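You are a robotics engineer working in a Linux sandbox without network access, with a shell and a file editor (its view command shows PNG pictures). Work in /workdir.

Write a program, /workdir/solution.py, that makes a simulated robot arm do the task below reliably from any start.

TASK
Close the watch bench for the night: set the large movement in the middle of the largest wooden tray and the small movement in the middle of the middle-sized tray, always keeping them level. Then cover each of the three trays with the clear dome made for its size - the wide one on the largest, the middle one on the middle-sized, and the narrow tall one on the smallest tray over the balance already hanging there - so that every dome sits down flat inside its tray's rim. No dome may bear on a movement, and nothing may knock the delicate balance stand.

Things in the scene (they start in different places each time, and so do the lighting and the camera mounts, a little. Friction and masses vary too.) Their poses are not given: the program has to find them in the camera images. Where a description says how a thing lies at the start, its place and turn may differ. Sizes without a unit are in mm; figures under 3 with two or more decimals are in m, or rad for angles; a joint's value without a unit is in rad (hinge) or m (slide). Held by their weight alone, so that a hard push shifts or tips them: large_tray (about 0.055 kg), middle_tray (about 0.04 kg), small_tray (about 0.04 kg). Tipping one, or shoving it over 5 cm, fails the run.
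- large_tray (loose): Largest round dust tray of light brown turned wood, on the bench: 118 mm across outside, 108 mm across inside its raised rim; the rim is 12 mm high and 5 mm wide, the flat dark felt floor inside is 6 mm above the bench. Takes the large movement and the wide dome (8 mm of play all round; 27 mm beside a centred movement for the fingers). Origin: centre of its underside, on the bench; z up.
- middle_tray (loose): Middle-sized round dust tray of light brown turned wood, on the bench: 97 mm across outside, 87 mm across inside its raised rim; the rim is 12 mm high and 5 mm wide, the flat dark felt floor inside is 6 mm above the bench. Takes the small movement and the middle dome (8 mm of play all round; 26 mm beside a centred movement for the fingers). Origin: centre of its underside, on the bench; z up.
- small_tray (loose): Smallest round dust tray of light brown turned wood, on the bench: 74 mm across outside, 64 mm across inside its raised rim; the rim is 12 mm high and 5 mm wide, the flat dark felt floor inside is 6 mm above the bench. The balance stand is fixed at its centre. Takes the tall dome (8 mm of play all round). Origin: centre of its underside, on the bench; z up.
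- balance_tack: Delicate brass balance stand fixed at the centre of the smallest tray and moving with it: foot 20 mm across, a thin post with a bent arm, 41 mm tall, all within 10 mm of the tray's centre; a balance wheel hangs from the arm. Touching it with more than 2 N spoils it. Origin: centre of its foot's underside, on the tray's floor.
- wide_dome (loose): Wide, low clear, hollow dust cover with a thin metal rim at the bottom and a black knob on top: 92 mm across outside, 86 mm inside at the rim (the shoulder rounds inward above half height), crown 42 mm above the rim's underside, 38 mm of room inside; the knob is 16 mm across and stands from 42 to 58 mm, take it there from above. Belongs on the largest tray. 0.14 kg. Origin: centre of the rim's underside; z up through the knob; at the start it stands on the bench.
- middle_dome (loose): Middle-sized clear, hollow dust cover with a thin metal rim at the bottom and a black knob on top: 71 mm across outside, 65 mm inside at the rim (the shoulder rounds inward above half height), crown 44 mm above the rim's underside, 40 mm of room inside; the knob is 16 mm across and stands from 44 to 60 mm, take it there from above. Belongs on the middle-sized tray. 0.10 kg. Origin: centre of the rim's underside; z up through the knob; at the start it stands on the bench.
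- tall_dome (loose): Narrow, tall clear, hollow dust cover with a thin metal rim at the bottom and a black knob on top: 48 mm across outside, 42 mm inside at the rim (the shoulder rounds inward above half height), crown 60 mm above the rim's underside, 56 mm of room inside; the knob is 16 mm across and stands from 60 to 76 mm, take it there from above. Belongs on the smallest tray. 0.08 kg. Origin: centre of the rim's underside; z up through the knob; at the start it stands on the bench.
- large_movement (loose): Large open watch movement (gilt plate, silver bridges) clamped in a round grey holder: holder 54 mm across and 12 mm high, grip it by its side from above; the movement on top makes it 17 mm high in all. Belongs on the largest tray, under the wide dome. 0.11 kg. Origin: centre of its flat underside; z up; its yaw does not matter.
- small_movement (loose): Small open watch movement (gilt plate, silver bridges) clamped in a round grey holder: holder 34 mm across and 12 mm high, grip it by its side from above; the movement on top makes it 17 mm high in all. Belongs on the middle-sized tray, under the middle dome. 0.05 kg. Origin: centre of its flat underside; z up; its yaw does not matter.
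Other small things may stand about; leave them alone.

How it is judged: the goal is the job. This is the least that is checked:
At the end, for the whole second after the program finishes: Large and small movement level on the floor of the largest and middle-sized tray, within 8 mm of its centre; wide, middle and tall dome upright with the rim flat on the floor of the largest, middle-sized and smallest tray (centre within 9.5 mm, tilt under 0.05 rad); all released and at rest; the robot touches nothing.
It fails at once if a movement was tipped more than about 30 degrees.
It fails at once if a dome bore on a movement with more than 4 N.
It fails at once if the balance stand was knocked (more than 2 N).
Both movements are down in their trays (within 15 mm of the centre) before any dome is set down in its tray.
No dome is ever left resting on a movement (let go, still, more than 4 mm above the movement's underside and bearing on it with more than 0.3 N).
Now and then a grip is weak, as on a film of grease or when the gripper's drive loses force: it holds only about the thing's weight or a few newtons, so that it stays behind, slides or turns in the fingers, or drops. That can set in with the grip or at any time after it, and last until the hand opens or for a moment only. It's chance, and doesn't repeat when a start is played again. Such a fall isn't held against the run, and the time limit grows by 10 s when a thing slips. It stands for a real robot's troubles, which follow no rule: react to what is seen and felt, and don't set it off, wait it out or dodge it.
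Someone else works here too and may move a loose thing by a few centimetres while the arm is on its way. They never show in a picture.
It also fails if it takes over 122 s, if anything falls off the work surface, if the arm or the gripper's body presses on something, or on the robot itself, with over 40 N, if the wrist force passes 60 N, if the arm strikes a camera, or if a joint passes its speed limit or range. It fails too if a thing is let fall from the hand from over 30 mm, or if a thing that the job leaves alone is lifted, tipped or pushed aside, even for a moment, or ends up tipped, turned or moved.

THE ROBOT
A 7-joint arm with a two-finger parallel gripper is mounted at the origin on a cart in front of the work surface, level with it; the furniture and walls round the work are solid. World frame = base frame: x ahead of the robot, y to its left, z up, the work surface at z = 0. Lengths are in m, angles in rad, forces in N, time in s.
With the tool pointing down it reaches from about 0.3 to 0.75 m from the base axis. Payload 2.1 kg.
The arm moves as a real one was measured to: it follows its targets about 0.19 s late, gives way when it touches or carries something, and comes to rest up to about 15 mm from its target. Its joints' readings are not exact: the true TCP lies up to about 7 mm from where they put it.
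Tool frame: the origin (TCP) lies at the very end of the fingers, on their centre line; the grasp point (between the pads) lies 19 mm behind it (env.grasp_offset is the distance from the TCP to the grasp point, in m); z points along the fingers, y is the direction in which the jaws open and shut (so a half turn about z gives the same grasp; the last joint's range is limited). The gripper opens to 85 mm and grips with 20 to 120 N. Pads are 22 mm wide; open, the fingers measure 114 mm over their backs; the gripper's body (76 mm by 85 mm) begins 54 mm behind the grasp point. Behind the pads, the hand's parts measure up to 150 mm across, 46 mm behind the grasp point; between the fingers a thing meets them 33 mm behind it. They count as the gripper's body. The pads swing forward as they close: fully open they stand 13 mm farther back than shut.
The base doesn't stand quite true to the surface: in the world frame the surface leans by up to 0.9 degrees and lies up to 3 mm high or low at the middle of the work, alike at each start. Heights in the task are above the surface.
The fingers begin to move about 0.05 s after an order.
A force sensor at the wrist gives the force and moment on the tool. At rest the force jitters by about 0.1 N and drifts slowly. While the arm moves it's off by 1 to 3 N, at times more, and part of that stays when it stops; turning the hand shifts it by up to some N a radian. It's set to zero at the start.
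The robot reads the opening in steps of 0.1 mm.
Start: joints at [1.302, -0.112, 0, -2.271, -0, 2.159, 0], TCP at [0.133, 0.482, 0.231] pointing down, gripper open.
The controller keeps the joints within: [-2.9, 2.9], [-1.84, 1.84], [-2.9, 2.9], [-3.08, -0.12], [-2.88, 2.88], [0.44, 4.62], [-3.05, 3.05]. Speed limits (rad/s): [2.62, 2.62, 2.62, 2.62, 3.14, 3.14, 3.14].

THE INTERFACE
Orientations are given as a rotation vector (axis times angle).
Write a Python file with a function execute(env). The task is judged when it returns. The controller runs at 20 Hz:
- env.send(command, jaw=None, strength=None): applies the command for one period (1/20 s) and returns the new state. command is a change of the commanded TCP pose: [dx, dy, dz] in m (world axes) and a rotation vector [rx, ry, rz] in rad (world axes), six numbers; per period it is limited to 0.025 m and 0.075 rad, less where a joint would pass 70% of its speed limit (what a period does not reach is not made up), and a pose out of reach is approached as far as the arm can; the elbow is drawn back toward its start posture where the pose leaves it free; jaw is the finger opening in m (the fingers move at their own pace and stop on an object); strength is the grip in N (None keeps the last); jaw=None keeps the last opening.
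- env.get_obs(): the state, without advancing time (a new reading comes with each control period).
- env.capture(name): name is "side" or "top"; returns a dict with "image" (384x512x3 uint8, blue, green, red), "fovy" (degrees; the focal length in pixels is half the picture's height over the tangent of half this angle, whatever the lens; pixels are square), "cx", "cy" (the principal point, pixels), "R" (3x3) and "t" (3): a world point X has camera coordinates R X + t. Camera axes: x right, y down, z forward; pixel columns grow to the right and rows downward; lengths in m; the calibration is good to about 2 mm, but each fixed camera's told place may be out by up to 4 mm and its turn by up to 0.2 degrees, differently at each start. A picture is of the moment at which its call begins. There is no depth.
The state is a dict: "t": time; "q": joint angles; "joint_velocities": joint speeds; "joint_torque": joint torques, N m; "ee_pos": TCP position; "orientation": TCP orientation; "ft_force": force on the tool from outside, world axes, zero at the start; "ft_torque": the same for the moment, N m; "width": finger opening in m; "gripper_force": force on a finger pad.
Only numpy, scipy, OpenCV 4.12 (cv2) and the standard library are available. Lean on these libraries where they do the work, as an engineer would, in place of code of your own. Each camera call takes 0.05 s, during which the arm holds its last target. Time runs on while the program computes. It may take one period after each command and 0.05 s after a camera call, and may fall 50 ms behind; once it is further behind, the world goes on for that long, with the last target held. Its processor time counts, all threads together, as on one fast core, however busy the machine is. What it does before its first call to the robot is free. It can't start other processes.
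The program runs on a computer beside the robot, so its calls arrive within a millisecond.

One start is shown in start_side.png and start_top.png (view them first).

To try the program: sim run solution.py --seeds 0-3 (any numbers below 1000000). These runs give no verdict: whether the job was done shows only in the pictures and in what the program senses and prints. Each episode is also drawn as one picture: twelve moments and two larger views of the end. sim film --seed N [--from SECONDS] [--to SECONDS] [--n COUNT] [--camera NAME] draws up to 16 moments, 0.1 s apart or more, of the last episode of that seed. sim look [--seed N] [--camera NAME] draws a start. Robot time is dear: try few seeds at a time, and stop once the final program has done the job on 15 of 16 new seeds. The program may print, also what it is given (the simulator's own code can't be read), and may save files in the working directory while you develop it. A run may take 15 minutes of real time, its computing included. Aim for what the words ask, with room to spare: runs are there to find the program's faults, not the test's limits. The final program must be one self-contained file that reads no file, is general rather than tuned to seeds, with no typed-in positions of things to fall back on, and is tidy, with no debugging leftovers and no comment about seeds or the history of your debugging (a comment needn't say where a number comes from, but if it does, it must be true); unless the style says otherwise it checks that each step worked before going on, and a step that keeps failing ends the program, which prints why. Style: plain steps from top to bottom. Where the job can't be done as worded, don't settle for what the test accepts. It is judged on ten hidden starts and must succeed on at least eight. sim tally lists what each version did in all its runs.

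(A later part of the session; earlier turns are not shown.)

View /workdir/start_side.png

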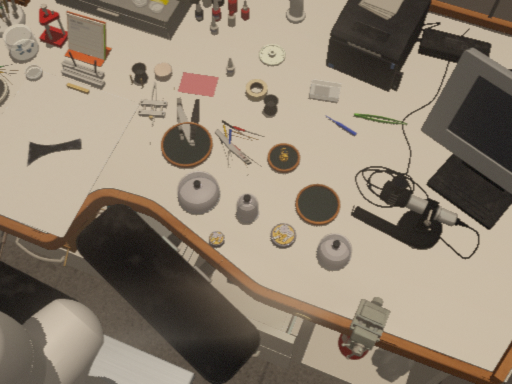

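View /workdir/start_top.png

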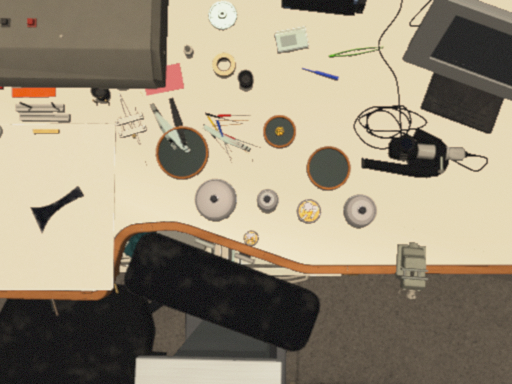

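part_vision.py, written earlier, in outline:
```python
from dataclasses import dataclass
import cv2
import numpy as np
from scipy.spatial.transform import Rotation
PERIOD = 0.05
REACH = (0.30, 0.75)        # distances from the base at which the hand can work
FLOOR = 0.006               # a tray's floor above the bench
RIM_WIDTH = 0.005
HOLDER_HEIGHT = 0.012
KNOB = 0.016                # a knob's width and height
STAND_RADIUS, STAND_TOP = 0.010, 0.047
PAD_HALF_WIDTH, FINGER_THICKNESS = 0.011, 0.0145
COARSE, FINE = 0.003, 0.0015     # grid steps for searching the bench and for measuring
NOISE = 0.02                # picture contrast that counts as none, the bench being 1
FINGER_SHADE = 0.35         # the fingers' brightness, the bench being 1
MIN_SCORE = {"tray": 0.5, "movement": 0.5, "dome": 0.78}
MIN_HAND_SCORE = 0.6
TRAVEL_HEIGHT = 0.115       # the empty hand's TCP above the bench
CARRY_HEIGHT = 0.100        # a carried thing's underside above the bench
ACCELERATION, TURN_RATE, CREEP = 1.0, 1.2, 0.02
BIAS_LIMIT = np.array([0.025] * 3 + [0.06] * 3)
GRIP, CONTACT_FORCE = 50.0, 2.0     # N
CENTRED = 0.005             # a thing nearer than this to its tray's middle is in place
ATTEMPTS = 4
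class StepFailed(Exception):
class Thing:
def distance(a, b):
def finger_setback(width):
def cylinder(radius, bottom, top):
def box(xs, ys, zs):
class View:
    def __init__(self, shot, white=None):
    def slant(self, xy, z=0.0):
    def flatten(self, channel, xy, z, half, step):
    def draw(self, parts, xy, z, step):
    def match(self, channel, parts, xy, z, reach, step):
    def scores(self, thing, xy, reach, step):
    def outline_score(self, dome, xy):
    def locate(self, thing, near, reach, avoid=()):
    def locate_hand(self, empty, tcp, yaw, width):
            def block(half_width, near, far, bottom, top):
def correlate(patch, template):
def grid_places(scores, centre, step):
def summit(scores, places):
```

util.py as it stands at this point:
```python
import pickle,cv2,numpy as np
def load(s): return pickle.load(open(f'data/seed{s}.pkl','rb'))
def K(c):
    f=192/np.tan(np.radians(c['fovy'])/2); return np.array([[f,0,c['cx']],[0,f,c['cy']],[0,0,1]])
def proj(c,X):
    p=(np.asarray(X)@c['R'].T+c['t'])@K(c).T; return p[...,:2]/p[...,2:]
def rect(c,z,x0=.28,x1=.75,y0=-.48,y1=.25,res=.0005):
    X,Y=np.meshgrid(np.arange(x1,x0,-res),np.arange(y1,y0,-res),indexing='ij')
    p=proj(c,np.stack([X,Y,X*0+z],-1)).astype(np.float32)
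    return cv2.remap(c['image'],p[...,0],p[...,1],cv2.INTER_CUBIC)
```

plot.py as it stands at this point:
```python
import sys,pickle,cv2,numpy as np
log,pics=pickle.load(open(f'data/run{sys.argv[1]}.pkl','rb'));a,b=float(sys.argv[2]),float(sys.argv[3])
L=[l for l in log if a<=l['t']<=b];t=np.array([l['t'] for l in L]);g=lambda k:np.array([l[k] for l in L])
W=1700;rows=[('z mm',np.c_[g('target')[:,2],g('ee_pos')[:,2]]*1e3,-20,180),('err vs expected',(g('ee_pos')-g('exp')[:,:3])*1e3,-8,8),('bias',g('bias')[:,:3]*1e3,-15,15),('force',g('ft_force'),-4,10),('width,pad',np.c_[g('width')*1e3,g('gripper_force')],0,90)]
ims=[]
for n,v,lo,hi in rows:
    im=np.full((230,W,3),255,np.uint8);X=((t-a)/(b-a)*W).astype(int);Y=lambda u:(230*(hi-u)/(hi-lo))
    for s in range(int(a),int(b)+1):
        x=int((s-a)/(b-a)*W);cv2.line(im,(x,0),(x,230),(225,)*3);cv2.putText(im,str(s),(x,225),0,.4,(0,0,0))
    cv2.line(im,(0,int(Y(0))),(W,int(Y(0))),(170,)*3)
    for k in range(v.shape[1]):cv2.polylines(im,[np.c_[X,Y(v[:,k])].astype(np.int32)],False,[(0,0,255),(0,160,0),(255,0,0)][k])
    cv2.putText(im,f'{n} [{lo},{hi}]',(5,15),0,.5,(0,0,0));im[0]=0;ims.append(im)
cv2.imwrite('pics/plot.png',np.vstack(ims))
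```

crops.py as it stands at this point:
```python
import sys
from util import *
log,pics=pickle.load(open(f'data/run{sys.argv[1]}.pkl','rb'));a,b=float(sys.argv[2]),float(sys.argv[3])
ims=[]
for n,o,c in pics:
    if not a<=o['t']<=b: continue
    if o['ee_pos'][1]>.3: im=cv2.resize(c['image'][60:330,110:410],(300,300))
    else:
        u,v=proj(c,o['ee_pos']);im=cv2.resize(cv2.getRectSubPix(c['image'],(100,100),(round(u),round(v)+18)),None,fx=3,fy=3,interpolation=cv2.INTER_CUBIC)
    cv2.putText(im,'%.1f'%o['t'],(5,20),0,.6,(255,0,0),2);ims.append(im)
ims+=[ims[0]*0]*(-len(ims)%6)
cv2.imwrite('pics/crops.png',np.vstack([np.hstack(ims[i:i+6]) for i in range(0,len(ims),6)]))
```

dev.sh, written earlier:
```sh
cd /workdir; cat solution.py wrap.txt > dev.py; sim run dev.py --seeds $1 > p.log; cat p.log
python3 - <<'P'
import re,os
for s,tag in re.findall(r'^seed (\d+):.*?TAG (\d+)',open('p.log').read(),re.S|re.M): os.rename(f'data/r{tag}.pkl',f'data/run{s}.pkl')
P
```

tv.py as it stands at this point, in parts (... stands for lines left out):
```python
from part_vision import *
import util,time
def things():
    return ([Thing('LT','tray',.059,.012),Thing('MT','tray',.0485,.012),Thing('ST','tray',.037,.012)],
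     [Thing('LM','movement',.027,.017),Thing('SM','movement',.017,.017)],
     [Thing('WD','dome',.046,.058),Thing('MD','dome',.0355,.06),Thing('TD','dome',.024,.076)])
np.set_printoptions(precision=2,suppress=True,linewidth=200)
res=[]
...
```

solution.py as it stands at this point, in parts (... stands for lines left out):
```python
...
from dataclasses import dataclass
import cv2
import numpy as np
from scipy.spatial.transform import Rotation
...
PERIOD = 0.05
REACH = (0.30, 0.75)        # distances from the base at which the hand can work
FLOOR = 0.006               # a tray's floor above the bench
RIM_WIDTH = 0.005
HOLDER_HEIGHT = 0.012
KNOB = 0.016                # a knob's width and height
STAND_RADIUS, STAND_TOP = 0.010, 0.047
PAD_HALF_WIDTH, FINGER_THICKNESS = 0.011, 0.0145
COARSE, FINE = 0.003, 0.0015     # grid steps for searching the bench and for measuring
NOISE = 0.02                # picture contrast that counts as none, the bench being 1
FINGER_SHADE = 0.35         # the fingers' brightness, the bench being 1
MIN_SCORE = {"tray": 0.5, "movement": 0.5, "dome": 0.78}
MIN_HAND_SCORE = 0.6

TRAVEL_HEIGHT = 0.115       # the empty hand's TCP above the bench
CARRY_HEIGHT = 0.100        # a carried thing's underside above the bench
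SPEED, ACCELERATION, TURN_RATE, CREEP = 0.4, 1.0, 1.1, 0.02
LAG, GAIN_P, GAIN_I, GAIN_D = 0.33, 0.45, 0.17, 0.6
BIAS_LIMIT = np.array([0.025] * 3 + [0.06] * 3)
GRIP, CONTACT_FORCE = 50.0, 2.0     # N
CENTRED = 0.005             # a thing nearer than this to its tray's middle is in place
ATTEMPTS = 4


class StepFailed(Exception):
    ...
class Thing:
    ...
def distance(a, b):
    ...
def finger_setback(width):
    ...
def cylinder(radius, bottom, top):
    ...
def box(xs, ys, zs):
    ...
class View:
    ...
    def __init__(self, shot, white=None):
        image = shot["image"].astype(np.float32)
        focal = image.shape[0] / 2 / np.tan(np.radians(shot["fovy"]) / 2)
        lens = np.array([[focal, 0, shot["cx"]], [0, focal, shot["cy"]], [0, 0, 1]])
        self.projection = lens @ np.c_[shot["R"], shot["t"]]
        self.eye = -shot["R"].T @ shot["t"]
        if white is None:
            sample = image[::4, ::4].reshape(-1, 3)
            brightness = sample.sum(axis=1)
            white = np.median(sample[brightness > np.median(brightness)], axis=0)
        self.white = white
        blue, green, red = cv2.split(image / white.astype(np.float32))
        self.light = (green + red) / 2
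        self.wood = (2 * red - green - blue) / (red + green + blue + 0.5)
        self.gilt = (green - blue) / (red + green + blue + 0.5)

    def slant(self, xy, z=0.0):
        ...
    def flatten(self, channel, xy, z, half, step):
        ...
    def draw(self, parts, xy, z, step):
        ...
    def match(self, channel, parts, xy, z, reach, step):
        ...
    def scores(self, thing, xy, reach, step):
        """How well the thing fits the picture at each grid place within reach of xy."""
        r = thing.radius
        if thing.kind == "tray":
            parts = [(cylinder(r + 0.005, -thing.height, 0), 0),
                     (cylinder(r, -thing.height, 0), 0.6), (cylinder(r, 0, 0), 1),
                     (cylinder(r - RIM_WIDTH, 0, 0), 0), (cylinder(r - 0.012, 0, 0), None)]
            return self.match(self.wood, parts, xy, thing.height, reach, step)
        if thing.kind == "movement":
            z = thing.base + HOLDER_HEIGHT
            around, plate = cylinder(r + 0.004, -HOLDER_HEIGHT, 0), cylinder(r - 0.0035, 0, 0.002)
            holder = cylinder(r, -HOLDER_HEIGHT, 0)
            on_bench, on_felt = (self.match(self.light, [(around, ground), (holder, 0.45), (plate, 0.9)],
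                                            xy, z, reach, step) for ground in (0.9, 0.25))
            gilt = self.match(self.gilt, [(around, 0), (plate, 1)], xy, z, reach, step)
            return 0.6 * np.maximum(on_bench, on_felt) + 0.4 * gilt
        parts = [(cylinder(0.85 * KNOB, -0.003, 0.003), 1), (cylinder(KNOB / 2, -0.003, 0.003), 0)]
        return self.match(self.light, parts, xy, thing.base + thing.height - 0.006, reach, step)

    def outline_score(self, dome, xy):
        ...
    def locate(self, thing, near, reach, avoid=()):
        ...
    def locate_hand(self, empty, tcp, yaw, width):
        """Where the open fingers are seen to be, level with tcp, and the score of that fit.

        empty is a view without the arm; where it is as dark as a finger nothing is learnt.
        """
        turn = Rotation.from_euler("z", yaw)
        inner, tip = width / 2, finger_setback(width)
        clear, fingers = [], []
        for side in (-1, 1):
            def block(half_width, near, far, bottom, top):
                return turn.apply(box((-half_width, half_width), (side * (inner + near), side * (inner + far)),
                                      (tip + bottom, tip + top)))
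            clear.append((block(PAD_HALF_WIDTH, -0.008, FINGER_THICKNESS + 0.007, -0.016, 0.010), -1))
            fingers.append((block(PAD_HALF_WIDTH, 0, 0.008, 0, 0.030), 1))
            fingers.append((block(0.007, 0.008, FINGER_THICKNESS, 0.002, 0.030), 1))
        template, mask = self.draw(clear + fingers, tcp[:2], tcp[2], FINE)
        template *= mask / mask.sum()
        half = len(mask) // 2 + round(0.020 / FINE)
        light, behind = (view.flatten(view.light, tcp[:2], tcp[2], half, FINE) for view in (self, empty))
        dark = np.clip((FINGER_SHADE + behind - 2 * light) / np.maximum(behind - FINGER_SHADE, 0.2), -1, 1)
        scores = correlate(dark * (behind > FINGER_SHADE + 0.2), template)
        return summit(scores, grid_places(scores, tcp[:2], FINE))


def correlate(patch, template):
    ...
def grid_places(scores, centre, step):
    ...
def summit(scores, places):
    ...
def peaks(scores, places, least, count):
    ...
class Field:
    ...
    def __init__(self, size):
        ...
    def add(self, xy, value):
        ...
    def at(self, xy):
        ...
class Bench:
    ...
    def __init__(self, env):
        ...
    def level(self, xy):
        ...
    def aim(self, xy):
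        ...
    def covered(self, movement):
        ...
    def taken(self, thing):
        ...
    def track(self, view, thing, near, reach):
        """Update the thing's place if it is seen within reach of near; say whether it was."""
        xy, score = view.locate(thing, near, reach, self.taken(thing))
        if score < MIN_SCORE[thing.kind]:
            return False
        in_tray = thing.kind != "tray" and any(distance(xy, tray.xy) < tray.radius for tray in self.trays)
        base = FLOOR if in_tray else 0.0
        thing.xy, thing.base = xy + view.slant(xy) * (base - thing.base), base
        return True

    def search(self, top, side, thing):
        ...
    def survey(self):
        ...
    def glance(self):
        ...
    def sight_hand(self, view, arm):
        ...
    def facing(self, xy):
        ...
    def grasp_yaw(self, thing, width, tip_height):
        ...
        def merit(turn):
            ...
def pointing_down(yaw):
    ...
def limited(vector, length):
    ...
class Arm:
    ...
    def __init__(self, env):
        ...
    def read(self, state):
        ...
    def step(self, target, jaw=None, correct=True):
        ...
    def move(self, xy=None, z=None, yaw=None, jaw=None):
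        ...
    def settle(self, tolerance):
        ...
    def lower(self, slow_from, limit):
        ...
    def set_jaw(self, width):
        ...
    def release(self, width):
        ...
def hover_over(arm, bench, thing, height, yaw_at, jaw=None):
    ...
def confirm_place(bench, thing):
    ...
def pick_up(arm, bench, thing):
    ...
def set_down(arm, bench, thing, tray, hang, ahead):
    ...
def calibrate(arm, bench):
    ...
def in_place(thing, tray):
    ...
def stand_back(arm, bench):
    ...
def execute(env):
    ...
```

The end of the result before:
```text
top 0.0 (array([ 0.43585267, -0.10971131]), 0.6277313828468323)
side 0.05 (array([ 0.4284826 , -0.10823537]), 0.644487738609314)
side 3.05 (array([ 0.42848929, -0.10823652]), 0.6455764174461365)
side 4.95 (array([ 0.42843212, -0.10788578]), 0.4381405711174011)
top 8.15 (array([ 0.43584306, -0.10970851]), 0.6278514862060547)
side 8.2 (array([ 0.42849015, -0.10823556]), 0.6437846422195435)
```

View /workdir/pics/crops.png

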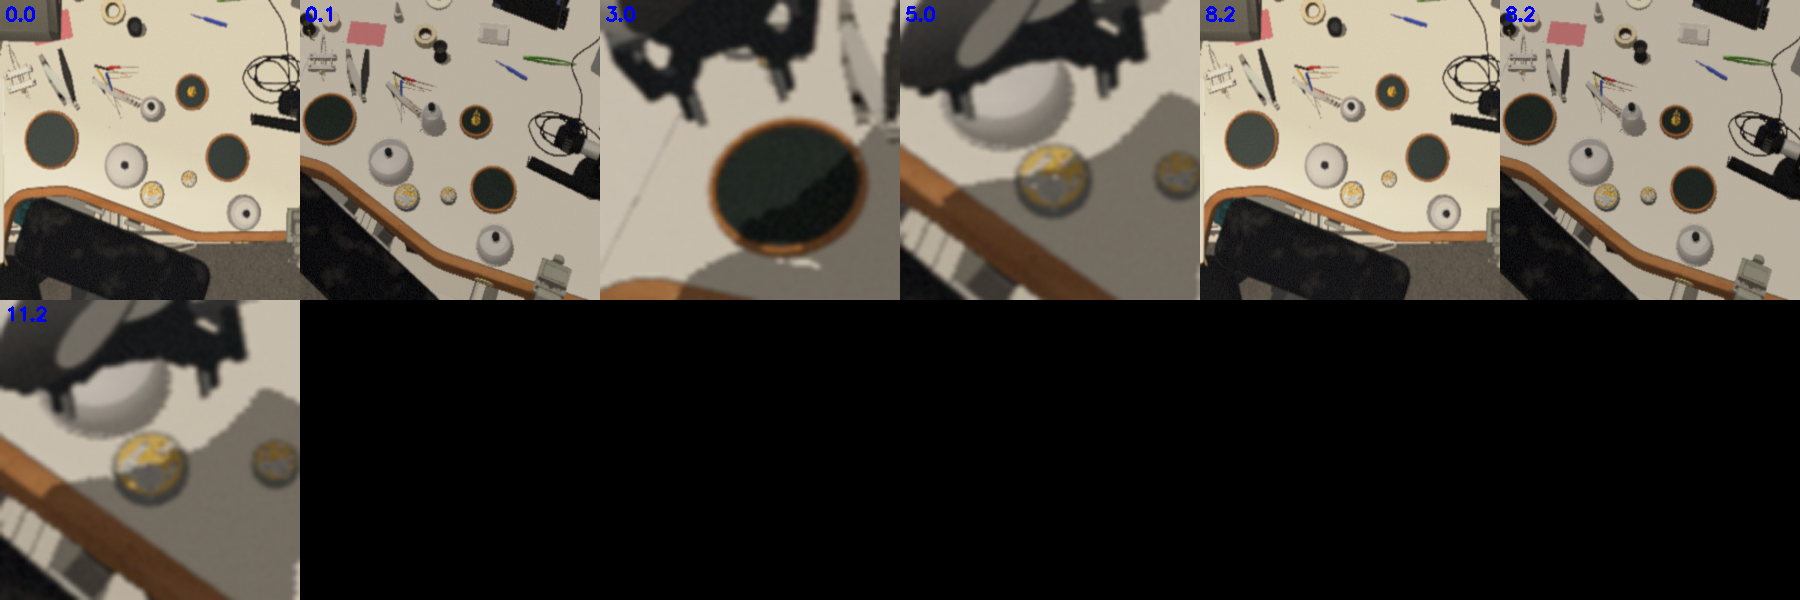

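```bash
cd /workdir; python3 - <<'E'
s=open('solution.py').read()
s=s.replace("0.33, 0.45, 0.17, 0.6","0.37, 0.45, 0.17, 0.6")
s=s.replace('''        self.wood =''','''        self.detail = self.light / (cv2.GaussianBlur(self.light, (0, 0), 3) + 0.1)   # little moved by shadows
        self.wood =''')
s=s.replace('''            on_bench, on_felt = (self.match(self.light, [(around, ground), (holder, 0.45), (plate, 0.9)],
                                            xy, z, reach, step) for ground in (0.9, 0.25))
''','''            on_bench = self.match(self.detail, [(around, 1), (holder, 0.45), (plate, 0.9)], xy, z, reach, step)
            on_felt = self.match(self.light, [(around, 0.25), (holder, 0.45), (plate, 0.9)], xy, z, reach, step)
''')
a=s.index("        dark = np.clip((FINGER_SHADE");b=s.index("        return summit(scores, grid_places(scores, tcp")
s=s[:a]+'''        behind = np.minimum(behind, cv2.dilate(light, np.ones((11, 11))))   # allows for shadows
        shade = np.percentile(light, 15)
        contrast = np.maximum(behind - shade, 0)
        dark = np.clip((shade + behind - 2 * light) / (contrast + NOISE), -1, 1)
        scores = correlate(dark * (contrast > 0.15), template)
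'''+s[b:]
s=s.replace("FINGER_SHADE = 0.35         # the fingers' brightness, the bench being 1\n","")
s=s.replace('''        if score < MIN_SCORE[thing.kind]:
            return False
''','''        unmoved = thing.xy is not None and distance(xy, thing.xy) < 0.004
        if score < MIN_SCORE[thing.kind] * (0.7 if unmoved else 1):
            return False
''')
open('solution.py','w').write(s)
E
sed -i 's/from part_vision import/from solution import/; s/^import util,time/import util,time\nfrom itertools import permutations/' tv.py; python3 tv.py | grep -v '^     (' | sed 's/LT.*LM/LM/'; python3 - <<'E'
from solution import *
import pickle
np.set_printoptions(precision=1,suppress=True)
for r in(0,11):
  log,pics=pickle.load(open(f'data/run{r}.pkl','rb'))
  e=View(pics[1][2]);t=Thing('LM','movement',.027,.017)
  for n,o,c in pics[2:]:
    if o['ee_pos'][1]>.3 or o['gripper_force']>5: continue
    v=View(c,e.white);R=Rotation.from_rotvec(o['orientation']).as_matrix();yaw=np.arctan2(R[1,0],R[0,0])
    xy,s=v.locate_hand(e,o['ee_pos'],yaw,o['width']);print(r,'%.1f'%o['t'],o['ee_pos']*1e3,(xy-o['ee_pos'][:2])*1e3,round(s,2),v.locate(t,np.array([.425,-.105]),.06)[1] if r==0 else '')
E
```

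```text
0 LM 0.68/0.68 (0.33/0.35) SM 0.73/0.76 (0.70/0.68) 0.91s
1 LM 0.69/0.70 (0.34/0.00) SM 0.70/0.75 (0.69/0.69) 0.78s
2 LM 0.67/0.71 (0.36/0.32) SM 0.73/0.74 (0.63/0.65) 0.82s
3 LM 0.65/0.65 (0.33/0.33) SM 0.69/0.77 (0.65/0.67) 0.82s
4 LM 0.73/0.74 (0.40/0.00) SM 0.73/0.73 (0.71/0.75) 0.82s
5 LM 0.70/0.71 (0.36/0.33) SM 0.68/0.74 (0.72/0.70) 0.76s
6 LM 0.71/0.75 (0.36/0.00) SM 0.65/0.71 (0.67/0.73) 0.79s
7 LM 0.75/0.71 (0.37/0.33) SM 0.71/0.70 (0.74/0.70) 0.83s
8 LM 0.62/0.71 (0.38/0.33) SM 0.66/0.71 (0.63/0.70) 0.77s
9 LM 0.71/0.71 (0.39/0.34) SM 0.71/0.70 (0.65/0.70) 0.82s
10 LM 0.69/0.66 (0.35/0.18) SM 0.72/0.73 (0.65/0.65) 0.79s
11 LM 0.66/0.67 (0.35/0.31) SM 0.74/0.67 (0.61/0.67) 0.82s
12 LM 0.70/0.73 (0.38/0.32) SM 0.70/0.77 (0.69/0.70) 0.79s
13 LM 0.72/0.71 (0.36/0.33) SM 0.68/0.77 (0.70/0.70) 0.78s
14 LM 0.70/0.67 (0.35/0.33) SM 0.76/0.74 (0.65/0.68) 0.82s
15 LM 0.70/0.74 (0.37/0.40) SM 0.63/0.72 (0.65/0.77) 0.80s
16 LM 0.73/0.73 (0.36/0.33) SM 0.71/0.73 (0.71/0.72) 0.78s
17 LM 0.68/0.71 (0.41/0.33) SM 0.70/0.72 (0.67/0.70) 0.75s
18 LM 0.66/0.69 (0.36/0.32) SM 0.72/0.73 (0.69/0.67) 0.83s
19 LM 0.68/0.70 (0.36/0.32) SM 0.71/0.77 (0.67/0.69) 0.80s
[[-0.2  -0.38 -0.41  0.42  0.93 -0.26  0.13 -0.24]
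 [-0.1  -0.25 -0.26  0.22  0.42 -0.06  0.07 -0.06]] [[0.25 0.25 0.41 0.24 0.79 0.27 0.34 0.3 ]
 [0.15 0.18 0.24 0.22 0.33 0.18 0.24 0.23]]
0 3.0 [530.  115.3 134.2] [-7.2  4.7] 0.73 0.6868650317192078
0 5.0 [ 438.7 -109.   114.8] [-9.1  4.7] 0.7 0.5757533311843872
0 11.2 [ 433.  -114.1  112.8] [-9.6  5. ] 0.7 0.5721362829208374
0 17.3 [ 433.8 -113.6  112.6] [-9.4  5.1] 0.71 0.5735112428665161
0 23.4 [ 433.7 -113.6  112.6] [-9.4  5.1] 0.71 0.5724334120750427
11 5.0 [ 399.6 -231.6  112.4] [-4.2  4.6] 0.57 
11 8.1 [ 402.8 -234.1   32.8] [-5.2  3. ] 0.54 
11 22.2 [ 640.5 -223.9  132.3] [3.8 8.2] 0.74 
11 23.2 [ 634.4 -222.   114.4] [3.3 7.8] 0.74 
11 26.4 [ 639.1 -225.1   37.8] [3.3 7.1] 0.44 
11 38.9 [ 637.8 -232.5  132.6] [3.7 7.8] 0.74 
11 40.7 [455.4 -28.  117.8] [0.5 5.5] 0.72 
11 43.3 [459.4 -28.   34.1] [-1.   4.1] 0.66 
11 56.4 [581.   86.8 134.5] [1.4 7.7] 0.73 
11 59.7 [ 466.9 -411.1  113.5] [3.1 7. ] 0.68 
11 62.6 [ 469.2 -416.3   88.8] [1.5 6.8] 0.63 
11 72.3 [ 480.7 -308.8  131.2] [3.1 7. ] 0.71 
11 74.2 [530.4 -70.4 115.7] [1.2 6.5] 0.74 
11 75.9 [530.4 -71.1  77.2] [0.8 6.5] 0.73 
11 86.8 [582.3  86.6 135.4] [1.3 7.6] 0.73 
11 88.7 [ 515.5 -159.8  114.3] [1.7 6.4] 0.73 
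11 90.4 [ 517.7 -161.2   74.5] [1.1 6.1] 0.72 
11 103.2 [ 640.9 -232.5  134. ] [4.2 7.9] 0.74
```

```bash
cd /workdir; sed -i 's/^MIN_HAND_SCORE = 0.6$/MIN_HAND_SCORE = 0.65/' solution.py; bash dev.sh 0-3;python3 plot.py 0 0 32
```

View /workdir/pics/plot.png

```text
seed 0: ran (63.43 s, 0.42 s of it while the program computed)
  peaks (forces smoothed over 0.04 s; joint_speed as a share of its limit): {'wrist_N': 15.57, 'joint_speed': 0.32}
  printed:
    3.0    field [0.53 0.12] [-7.3  4.6] pred [0. 0.]
    4.9    field [ 0.44 -0.11] [-9.   4.6] pred [-7.3  4.6]
    7.5    field [ 0.43 -0.11] 0.5 pred 0.0
    9.1 DBG grasp [-0.7  0.3] hang 0.3 width 51.8
    14.5 DBG contact above floor 0.6 [-0.7 -0.7]
    14.5    field [0.54 0.11] 1.1 pred 0.5
    15.9    field [0.54 0.11] [-7.5  4.5] pred [-7.4  4.6]
    15.9 large movement set down 0.8 mm from the middle of the large tray
    17.9    field [ 0.47 -0.19] [-7.3  6.2] pred [-9.3  4.7]
    21.2    field [ 0.46 -0.19] -0.0 pred 0.4
    23.2 DBG grasp [-1.3  0.5] hang 2.4 width 31.5
    28.0 DBG contact above floor -1.4 [-1.4  0.7]
    28.0    field [ 0.5  -0.27] -1.6 pred -0.2
    29.4    field [ 0.51 -0.28] [-5.9  7.5] pred [-7.6  6.3]
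    29.4 small movement set down 2.3 mm from the middle of the middle tray
    31.0    field [ 0.6  -0.12] [-6.9  6.2] pred [-5.8  6.7]
    34.1 DBG grasp [-0.1  0.9] hang 63.0 width 13.6
    38.5 DBG contact above floor 0.1 [0.9 0.5]
    39.7    field [ 0.64 -0.2 ] [-5.5  7.4] pred [-5.8  7.3]
    39.7 tall dome set down 1.2 mm from the middle of the small tray
    43.6 DBG grasp [-1.3  0.4] hang 47.3 width 13.4
    48.2 DBG contact above floor 0.6 [-0.  -0.3]
    49.5    field [ 0.51 -0.28] [-5.8  7.6] pred [-6.7  7. ]
    49.5 middle dome set down 1.0 mm from the middle of the middle tray
    50.9    field [ 0.49 -0.06] [-6.2  5.8] pred [-7.6  5.4]
    53.3 DBG grasp [-1.5  0.5] hang 45.0 width 13.5
    58.2 DBG contact above floor 0.8 [ 0.2 -0.3]
    59.5    field [0.54 0.11] [-6.1  5.7] pred [-7.5  4.5]
    59.5 wide dome set down 1.3 mm from the middle of the large tray
    62.0 [('large movement', np.float64(2.7)), ('small movement', np.float64(2.2)), ('tall dome', np.float64(0.8)), ('middle dome', np.float64(0.8)), ('wide dome', np.float64(1.4))]
    TAG 122520
seed 1: ran (71.76 s, 0.46 s of it while the program computed)
  peaks (forces smoothed over 0.04 s; joint_speed as a share of its limit): {'wrist_N': 14.96, 'joint_speed': 0.45}
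  printed:
    3.0    field [0.51 0.1 ] [-2.5 -0.3] pred [0. 0.]
    7.6    field [ 0.42 -0.16] 0.1 pred 0.0
    9.2 DBG grasp [-0.6  0.3] hang 0.1 width 51.8
    14.4 DBG contact above floor -2.1 [-0.2  0.7]
    14.4    field [ 0.51 -0.26] -2.0 pred 0.1
    15.7    field [ 0.52 -0.26] [-2.9  1.5] pred [-2.5 -0.3]
    15.7 large movement set down 3.7 mm from the middle of the large tray
    17.2    field [ 0.48 -0.04] [-2.4 -0.3] pred [-2.6  0.4]
    20.9    field [ 0.48 -0.04] 1.2 pred 0.2
    22.8 DBG grasp [-0.7  0.8] hang 2.7 width 31.5
    27.7 DBG contact above floor -1.3 [-0.3 -0.3]
    27.7    field [0.51 0.1 ] 1.2 pred 2.5
    29.0    field [0.51 0.09] [-2.1  0.4] pred [-2.4 -0.4]
    29.0 small movement set down 1.7 mm from the middle of the middle tray
    33.5 DBG grasp [-1.5 -1. ] hang 62.7 width 13.6
    38.7 DBG contact above floor 2.0 [ 0.2 -0.9]
    39.9 tall dome set down 5.4 mm from the middle of the small tray
    40.6    field [ 0.67 -0.14] [-0.3  1.9] pred [-2.6  1.4]
    42.4 DBG grasp [-0.2 -0. ] hang 63.4 width 13.6
    46.2 DBG contact above floor -0.2 [0.2 0.3]
    47.4 tall dome set down 1.8 mm from the middle of the small tray
    51.0 DBG grasp [-1.4  0.8] hang 47.5 width 13.5
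    55.4 DBG contact above floor -0.7 [0.8 0.5]
    56.7    field [0.51 0.1 ] [-2.   0.5] pred [-2.1 -0. ]
    56.7 middle dome set down 1.0 mm from the middle of the middle tray
    58.5    field [ 0.53 -0.12] [-1.5  1.1] pred [-2.2  0.9]
    60.7 DBG grasp [-0.8 -0.5] hang 44.7 width 13.6
    65.4 DBG contact above floor -0.1 [0.2 0.6]
    66.7    field [ 0.52 -0.26] [-1.   1.9] pred [-2.3  1.4]
    66.7 wide dome set down 2.6 mm from the middle of the large tray
    70.4 [('large movement', np.float64(1.9)), ('small movement', np.float64(2.9)), ('tall dome', np.float64(1.8)), ('middle dome', np.float64(1.3)), ('wide dome', np.float64(3.1))]
    TAG 130206
seed 2: ran (65.26 s, 0.41 s of it while the program computed)
  peaks (forces smoothed over 0.04 s; joint_speed as a share of its limit): {'wrist_N': 11.53, 'joint_speed': 0.46}; upsets: ['large_movement was moved 19 mm at 3.5 s']
  printed:
    3.0    field [0.49 0.09] [-0.1  9.3] pred [0. 0.]
    4.3    field [ 0.49 -0.08] [-0.3  8.9] pred [-0.1  9.3]
    4.3 the large movement has been moved
    5.0    field [ 0.51 -0.09] [-0.7  9. ] pred [-0.3  8.9]
    9.4    field [ 0.51 -0.08] 1.0 pred 0.0
    11.0 DBG grasp [-0.7 -0.1] hang 0.5 width 51.8
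    17.2 DBG contact above floor -1.6 [-1.4  0.4]
    17.2    field [ 0.69 -0.16] -0.6 pred 1.0
    18.5    field [ 0.69 -0.17] [ 2.8 11.2] pred [-0.8  8.8]
    18.5 large movement set down 3.4 mm from the middle of the large tray
    22.8    field [ 0.39 -0.22] -0.5 pred 1.1
    24.7 DBG grasp [-0.8 -0.1] hang 2.5 width 31.5
    29.6 DBG contact above floor -0.7 [-1.3  0.4]
    29.6    field [ 0.5  -0.25] -1.5 pred -0.8
    31.0    field [ 0.5  -0.26] [ 1.2 10.6] pred [-0.2  9.1]
    31.0 small movement set down 1.9 mm from the middle of the middle tray
    32.8    field [ 0.56 -0.01] [ 1.3 10.2] pred [0.5 9.6]
    34.8 DBG grasp [-0.5  0.9] hang 63.3 width 13.5
    39.2 DBG contact above floor -0.5 [0.4 0.4]
    40.4    field [0.49 0.08] [-0.1  9.4] pred [-0.2  9. ]
    40.4 tall dome set down 1.6 mm from the middle of the small tray
    42.7    field [ 0.47 -0.38] [ 1.1 10.7] pred [ 0.5 10.1]
    44.9 DBG grasp [-0.6 -0.3] hang 47.1 width 13.5
    49.4 DBG contact above floor -0.4 [ 0.9 -0.6]
    50.7    field [ 0.5  -0.27] [ 2.1 10.5] pred [ 0.9 10.3]
    50.7 middle dome set down 1.7 mm from the middle of the middle tray
    54.1 DBG grasp [-1.8  0.8] hang 44.3 width 13.6
    58.9 DBG contact above floor 0.8 [-0.1  0.4]
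    60.2    field [ 0.69 -0.18] [ 3.7 11.9] pred [ 2.7 11.2]
    60.2 wide dome set down 0.1 mm from the middle of the large tray
    63.9 [('large movement', np.float64(2.1)), ('small movement', np.float64(1.8)), ('tall dome', np.float64(1.6)), ('middle dome', np.float64(1.7)), ('wide dome', np.float64(0.1))]
    TAG 117353
seed 3: ran (9.47 s, 0.47 s of it while the program computed)
  peaks (forces smoothed over 0.04 s; joint_speed as a share of its limit): {'wrist_N': 1.35, 'joint_speed': 0.27}; upsets: ['large_movement was moved 25 mm at 3.5 s']
  printed:
    3.1    field [0.58 0.09] [-1.2  1.8] pred [0. 0.]
    4.7 large movement: the large movement is no longer where it was
    8.0 Stopped: the large movement is not to be seen standing on the bench
    TAG 125148
seed 0 drawn, picture: /workdir/pics/film_29_0.png
seed 1 drawn, picture: /workdir/pics/film_29_1.png
seed 2 drawn, picture: /workdir/pics/film_29_2.png
seed 3 drawn, picture: /workdir/pics/film_29_3.png
4 run
```

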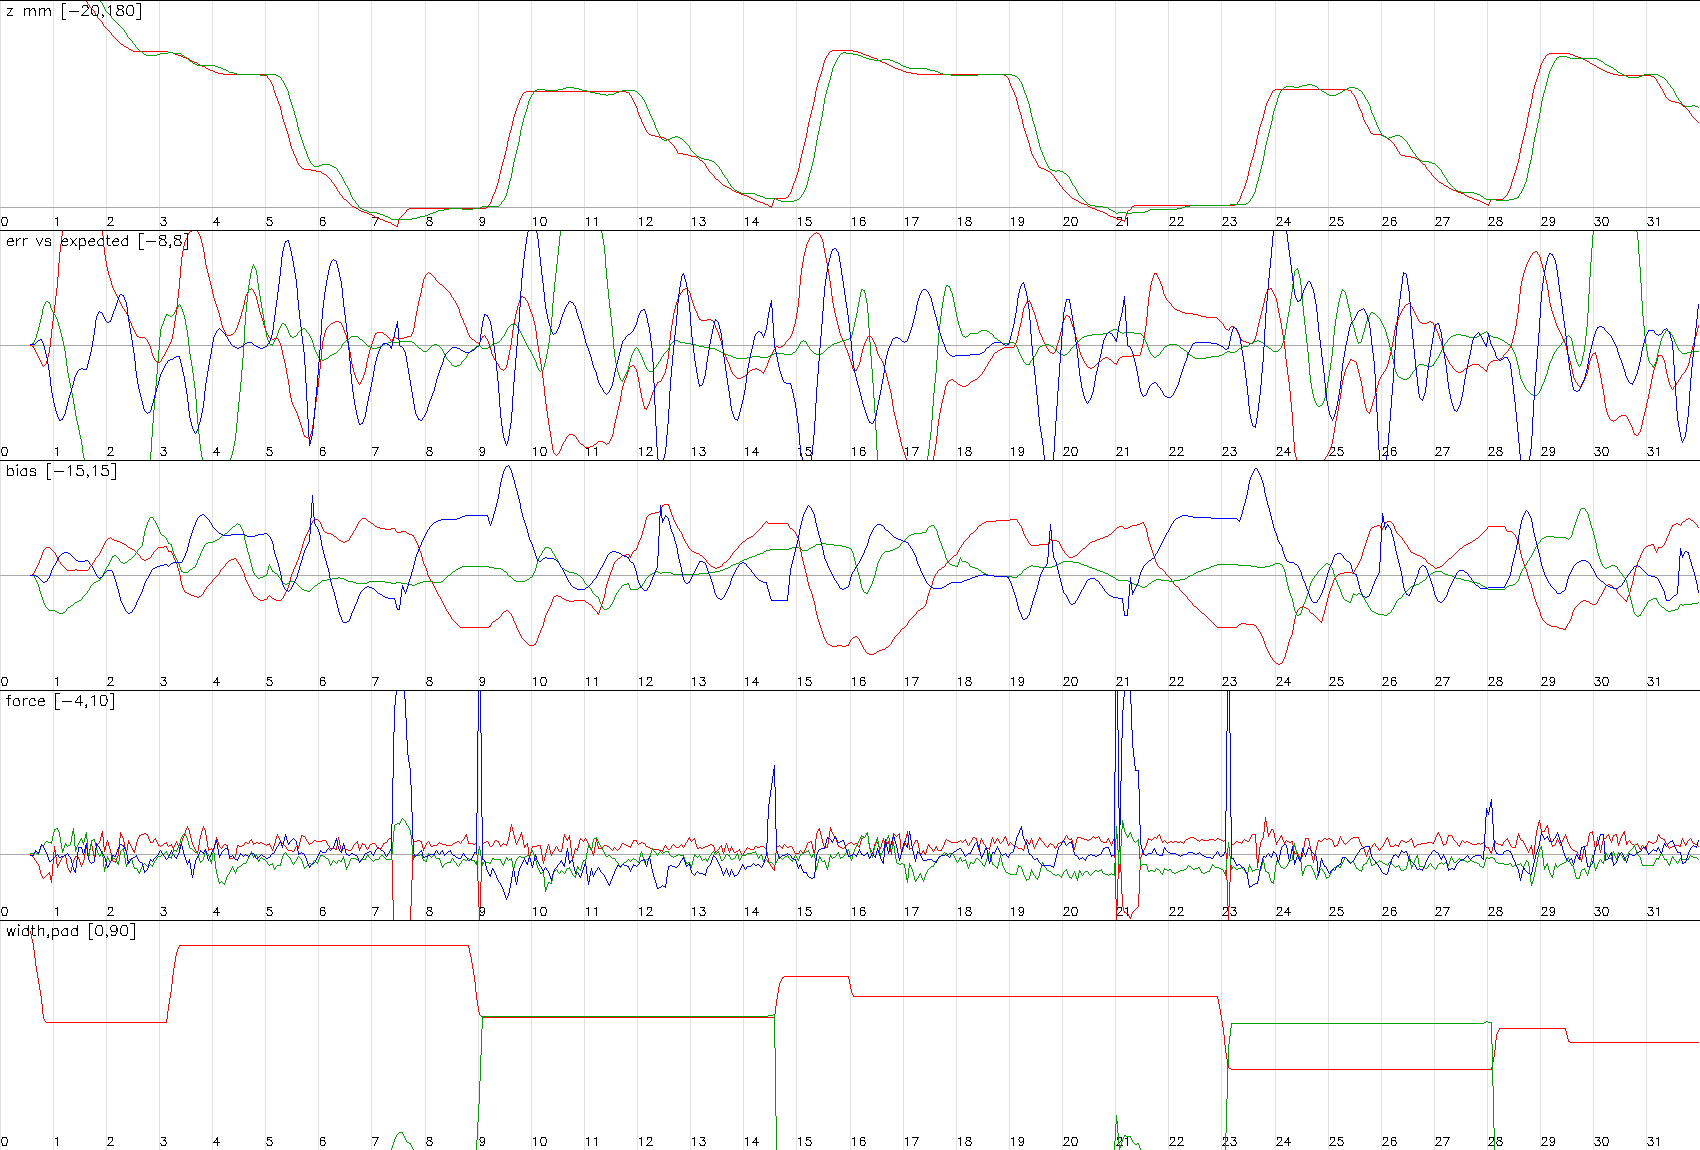

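```bash
cd /workdir; python3 crops.py 3 0 12; cp pics/crops.png pics/crops3.png; python3 crops.py 1 0 80; cat > hs.py <<'E'
from solution import *
import pickle,sys
np.set_printoptions(precision=1,suppress=True)
for r in sys.argv[1:]:
  log,pics=pickle.load(open(f'data/run{r}.pkl','rb'))
  e=View(pics[1][2])
  for n,o,c in pics[2:]:
    if o['ee_pos'][1]>.3 or o['gripper_force']>5 or o['ee_pos'][2]<.105: continue
    v=View(c,e.white);R=Rotation.from_rotvec(o['orientation']).as_matrix();yaw=np.arctan2(R[1,0],R[0,0])
    xy,s=v.locate_hand(e,o['ee_pos'],yaw,o['width']);print(r,'%.1f'%o['t'],o['ee_pos']*1e3,(xy-o['ee_pos'][:2])*1e3,round(s,2),round(o['width']*1e3))
E
python3 hs.py 0 1 2;python3 - <<'E'
from solution import *
import pickle
log,pics=pickle.load(open('data/run3.pkl','rb'))
e=View(pics[1][2]);t=Thing('LM','movement',.027,.017)
for n,o,c in pics:
    v=View(c,e.white if n=='side' else None);print(n,o['t'],v.locate(t,np.array([.41,-.14]),.06))
E
```

View /workdir/pics/crops3.png

View /workdir/pics/crops.png

```text
0 3.0 [532.3 115.9 133.2] [-7.3  4.6] 0.72 50
0 4.9 [ 437.5 -110.   114.8] [-9.   4.6] 0.71 80
0 15.9 [543.3 110.4 134.1] [-7.5  4.5] 0.72 68
0 17.9 [ 465.8 -190.2  114.7] [-7.3  6.2] 0.7 60
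0 29.4 [ 510.9 -279.7  131.2] [-5.9  7.5] 0.72 48
0 31.0 [ 596.9 -115.3  115.5] [-6.9  6.2] 0.73 42
0 39.7 [ 637.2 -201.8  133. ] [-5.5  7.4] 0.73 40
0 41.3 [ 399.5 -317.4  115.9] [-9.   6.9] 0.58 42
0 49.5 [ 510.7 -281.7  133.5] [-5.8  7.6] 0.73 39
0 50.9 [490.8 -55.9 115.9] [-6.2  5.8] 0.73 42
0 59.5 [544.6 110.1 135.2] [-6.1  5.7] 0.73 40
1 3.0 [507.5  97.3 133.4] [-2.5 -0.3] 0.66 50
1 5.0 [ 423.1 -159.7  113.4] [-8.1 -1.5] 0.52 80
1 15.7 [ 515.6 -262.2  131.6] [-2.9  1.5] 0.71 68
1 17.2 [481.9 -41.1 116.2] [-2.4 -0.3] 0.65 60
1 29.0 [511.1  93.4 133.8] [-2.1  0.4] 0.66 48
1 31.3 [ 433.7 -354.5  112.9] [-2.7  2. ] 0.56 42
1 39.9 [ 680.3 -132.   132.9] [-0.2  1.5] 0.6 40
1 40.6 [ 673.4 -135.7  109.9] [-0.3  1.9] 0.65 42
1 41.0 [ 675.4 -135.7  107.6] [-0.4  1.8] 0.65 42
1 47.4 [ 676.8 -133.4  132.9] [-0.7  1.7] 0.59 40
1 48.6 [587.2   6.3 116.4] [-0.6  0.6] 0.61 42
1 56.7 [513.1  95.4 134.4] [-2.   0.5] 0.67 40
1 58.5 [ 527.8 -119.3  115.5] [-1.5  1.1] 0.67 42
1 66.7 [ 517.  -263.1  132.4] [-1.   1.9] 0.72 40
2 3.0 [490.1  94.3 134. ] [-0.1  9.3] 0.74 50
2 4.3 [487.6 -80.3 113.8] [-0.3  8.9] 0.71 80
2 5.0 [508.6 -92.6 115.4] [-0.7  9. ] 0.67 80
2 18.5 [ 686.  -173.8  132.7] [ 2.8 11.2] 0.69 68
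2 20.2 [ 392.9 -225.9  119.4] [-5.7  7.2] 0.49 60
2 31.0 [ 500.5 -263.4  131.5] [ 1.2 10.6] 0.73 48
2 32.8 [557.7 -14.9 117.1] [ 1.3 10.2] 0.68 42
2 33.3 [562.1 -13.1 105.8] [ 1.5 10.4] 0.7 42
2 40.4 [493.4  79.8 136.2] [-0.1  9.4] 0.74 40
2 42.7 [ 465.7 -377.6  111.6] [ 1.1 10.7] 0.7 42
2 50.7 [ 499.3 -265.7  132.5] [ 2.1 10.5] 0.72 40
2 52.1 [ 559.7 -149.3  115.8] [ 1.1 10.5] 0.58 42
2 60.2 [ 685.6 -175.7  133.5] [ 3.7 11.9] 0.75 40
top 0.0 (array([ 0.41349297, -0.1484362 ]), 0.6428094506263733)
side 0.05 (array([ 0.41410114, -0.1473362 ]), 0.6636119484901428)
side 3.0833 (array([ 0.41410373, -0.14732816]), 0.6613980531692505)
side 4.6833 (array([ 0.40069348, -0.12608542]), 0.4675530195236206)
top 7.9833 (array([ 0.4002545 , -0.12684931]), 0.48761382699012756)
side 8.0333 (array([ 0.40114222, -0.12591291]), 0.5631227493286133)
```

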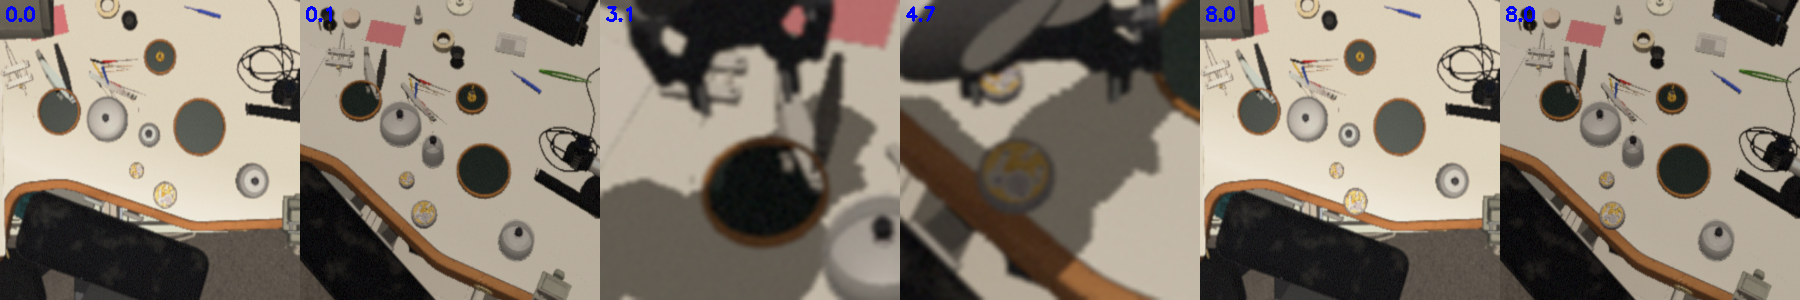

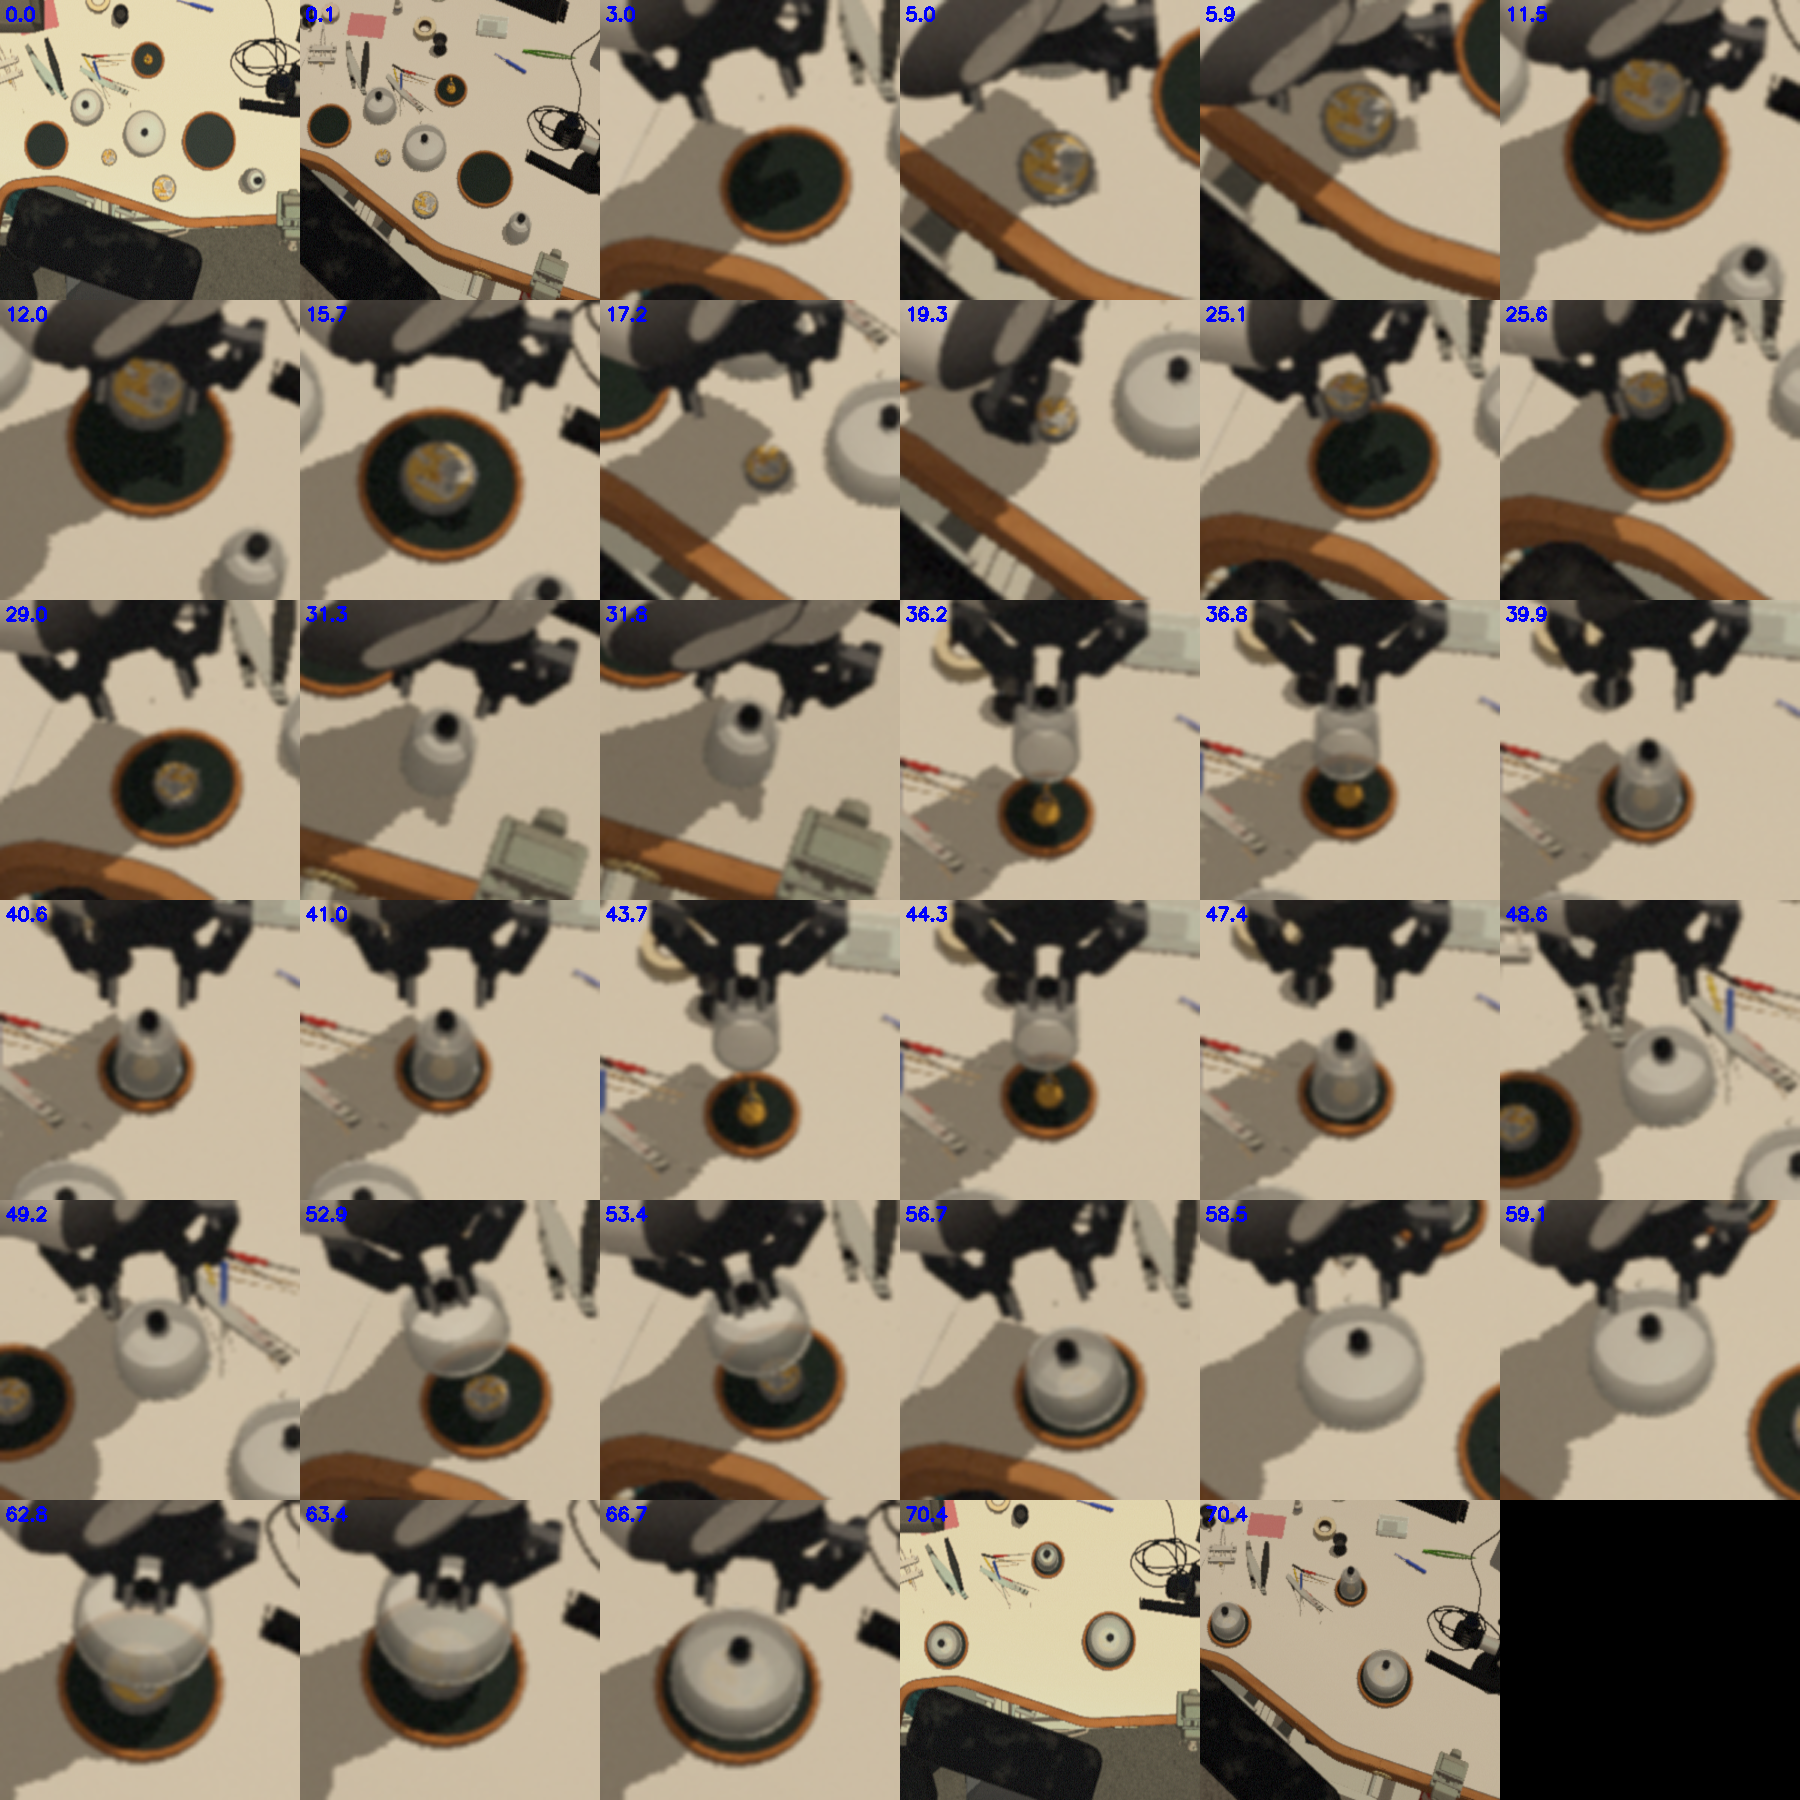

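```bash
cd /workdir; python3 - <<'E'
s=open('solution.py').read()
s=s.replace("        self.gilt = (green - blue) / (red + green + blue + 0.5)\n","        self.gilt = np.clip((2 * green - red - blue) / (red + green + blue + 0.5), 0, 0.08)\n")
open('solution.py','w').write(s)
E
cat > tm.py <<'E'
from solution import *
import pickle,util
np.set_printoptions(precision=2,suppress=True,linewidth=200)
LM,SM=Thing('LM','movement',.027,.017),Thing('SM','movement',.017,.017);ST=Thing('ST','tray',.037,.012);c=np.array([.5,-.13])
def glob(v,t,av):
    sc=v.scores(t,c,.33,COARSE);pk=peaks(sc,grid_places(sc,c,COARSE),.15,6);r=sorted([v.locate(t,p,.006,av) for p in pk],key=lambda r:-r[1]);return r
R=[]
for s in range(20):
    d=util.load(s);row=[]
    for cam in('top','side'):
        v=View(d[cam]);st=glob(v,ST,[])[0][0];a=glob(v,LM,[(st,.015)]);b=glob(v,SM,[(st,.015),(a[0][0],.032)]);row+=[a[0][1],a[1][1],b[0][1],b[1][1]]
    R.append(row)
print(np.min(R,0),np.max(R,0))
for r in(0,1,2,3,11):
    log,pics=pickle.load(open(f'data/run{r}.pkl','rb'));e=View(pics[1][2]);st=glob(e,ST,[])[0][0];a=glob(e,LM,[(st,.015)])[0][0];b=glob(e,SM,[(st,.015),(a,.032)])[0][0]
    for n,o,cc in pics[2:]:
        v=View(cc,e.white if n=='side' else None)
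        for t,p in((LM,a),(SM,b)):
            if (distance(o['ee_pos'][:2],p)<.04 or r==3) and o['t']<45:
                xy,sc=v.locate(t,p,.045,[(a,.032)] if t is SM else [(b,.022)]);print(r,n,t.name,'%.1f z%.0f'%(o['t'],o['ee_pos'][2]*1e3),(xy-p)*1e3,round(sc,2))
E
python3 tm.py
```

```text
[0.62 0.29 0.57 0.36 0.63 0.33 0.6  0.38] [0.73 0.39 0.7  0.53 0.74 0.4  0.7  0.49]
0 side LM 4.9 z115 [0.15 0.46] 0.54
0 side LM 5.7 z52 [0.27 0.28] 0.53
0 side SM 17.9 z115 [0.25 0.34] 0.53
0 side SM 19.6 z46 [-0.01  0.52] 0.59
1 side LM 5.0 z113 [ 0.23 -0.36] 0.55
1 side LM 5.9 z51 [-0.11 -0.13] 0.59
1 side SM 17.2 z116 [ 0.1  -0.58] 0.57
1 side SM 19.3 z48 [ 0.59 -0.96] 0.35
2 side LM 4.3 z114 [16.3  -8.98] 0.69
2 side LM 5.0 z115 [16.35 -8.88] 0.69
2 side LM 7.7 z51 [-39.07 -20.11] 0.27
2 side SM 20.2 z119 [ 0.01 -0.02] 0.63
2 side SM 21.0 z51 [0.73 0.3 ] 0.59
3 side LM 3.1 z132 [ 0.04 -0.01] 0.64
3 side SM 3.1 z132 [ 0.   -0.03] 0.65
3 side LM 4.7 z117 [-13.94  21.33] 0.49
3 side SM 4.7 z117 [ 10.38 -30.83] 0.36
3 top LM 8.0 z228 [-14.14  20.6 ] 0.55
3 top SM 8.0 z228 [-0.45 -0.77] 0.6
3 side LM 8.0 z228 [-13.32  21.52] 0.62
3 side SM 8.0 z228 [ 0.   -0.03] 0.65
11 side LM 5.0 z112 [-0.    0.06] 0.65
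11 side LM 8.1 z33 [-0.36 -0.02] 0.63
11 side SM 40.7 z118 [0.08 0.03] 0.64
11 side SM 43.3 z34 [-0.18  0.3 ] 0.63
```

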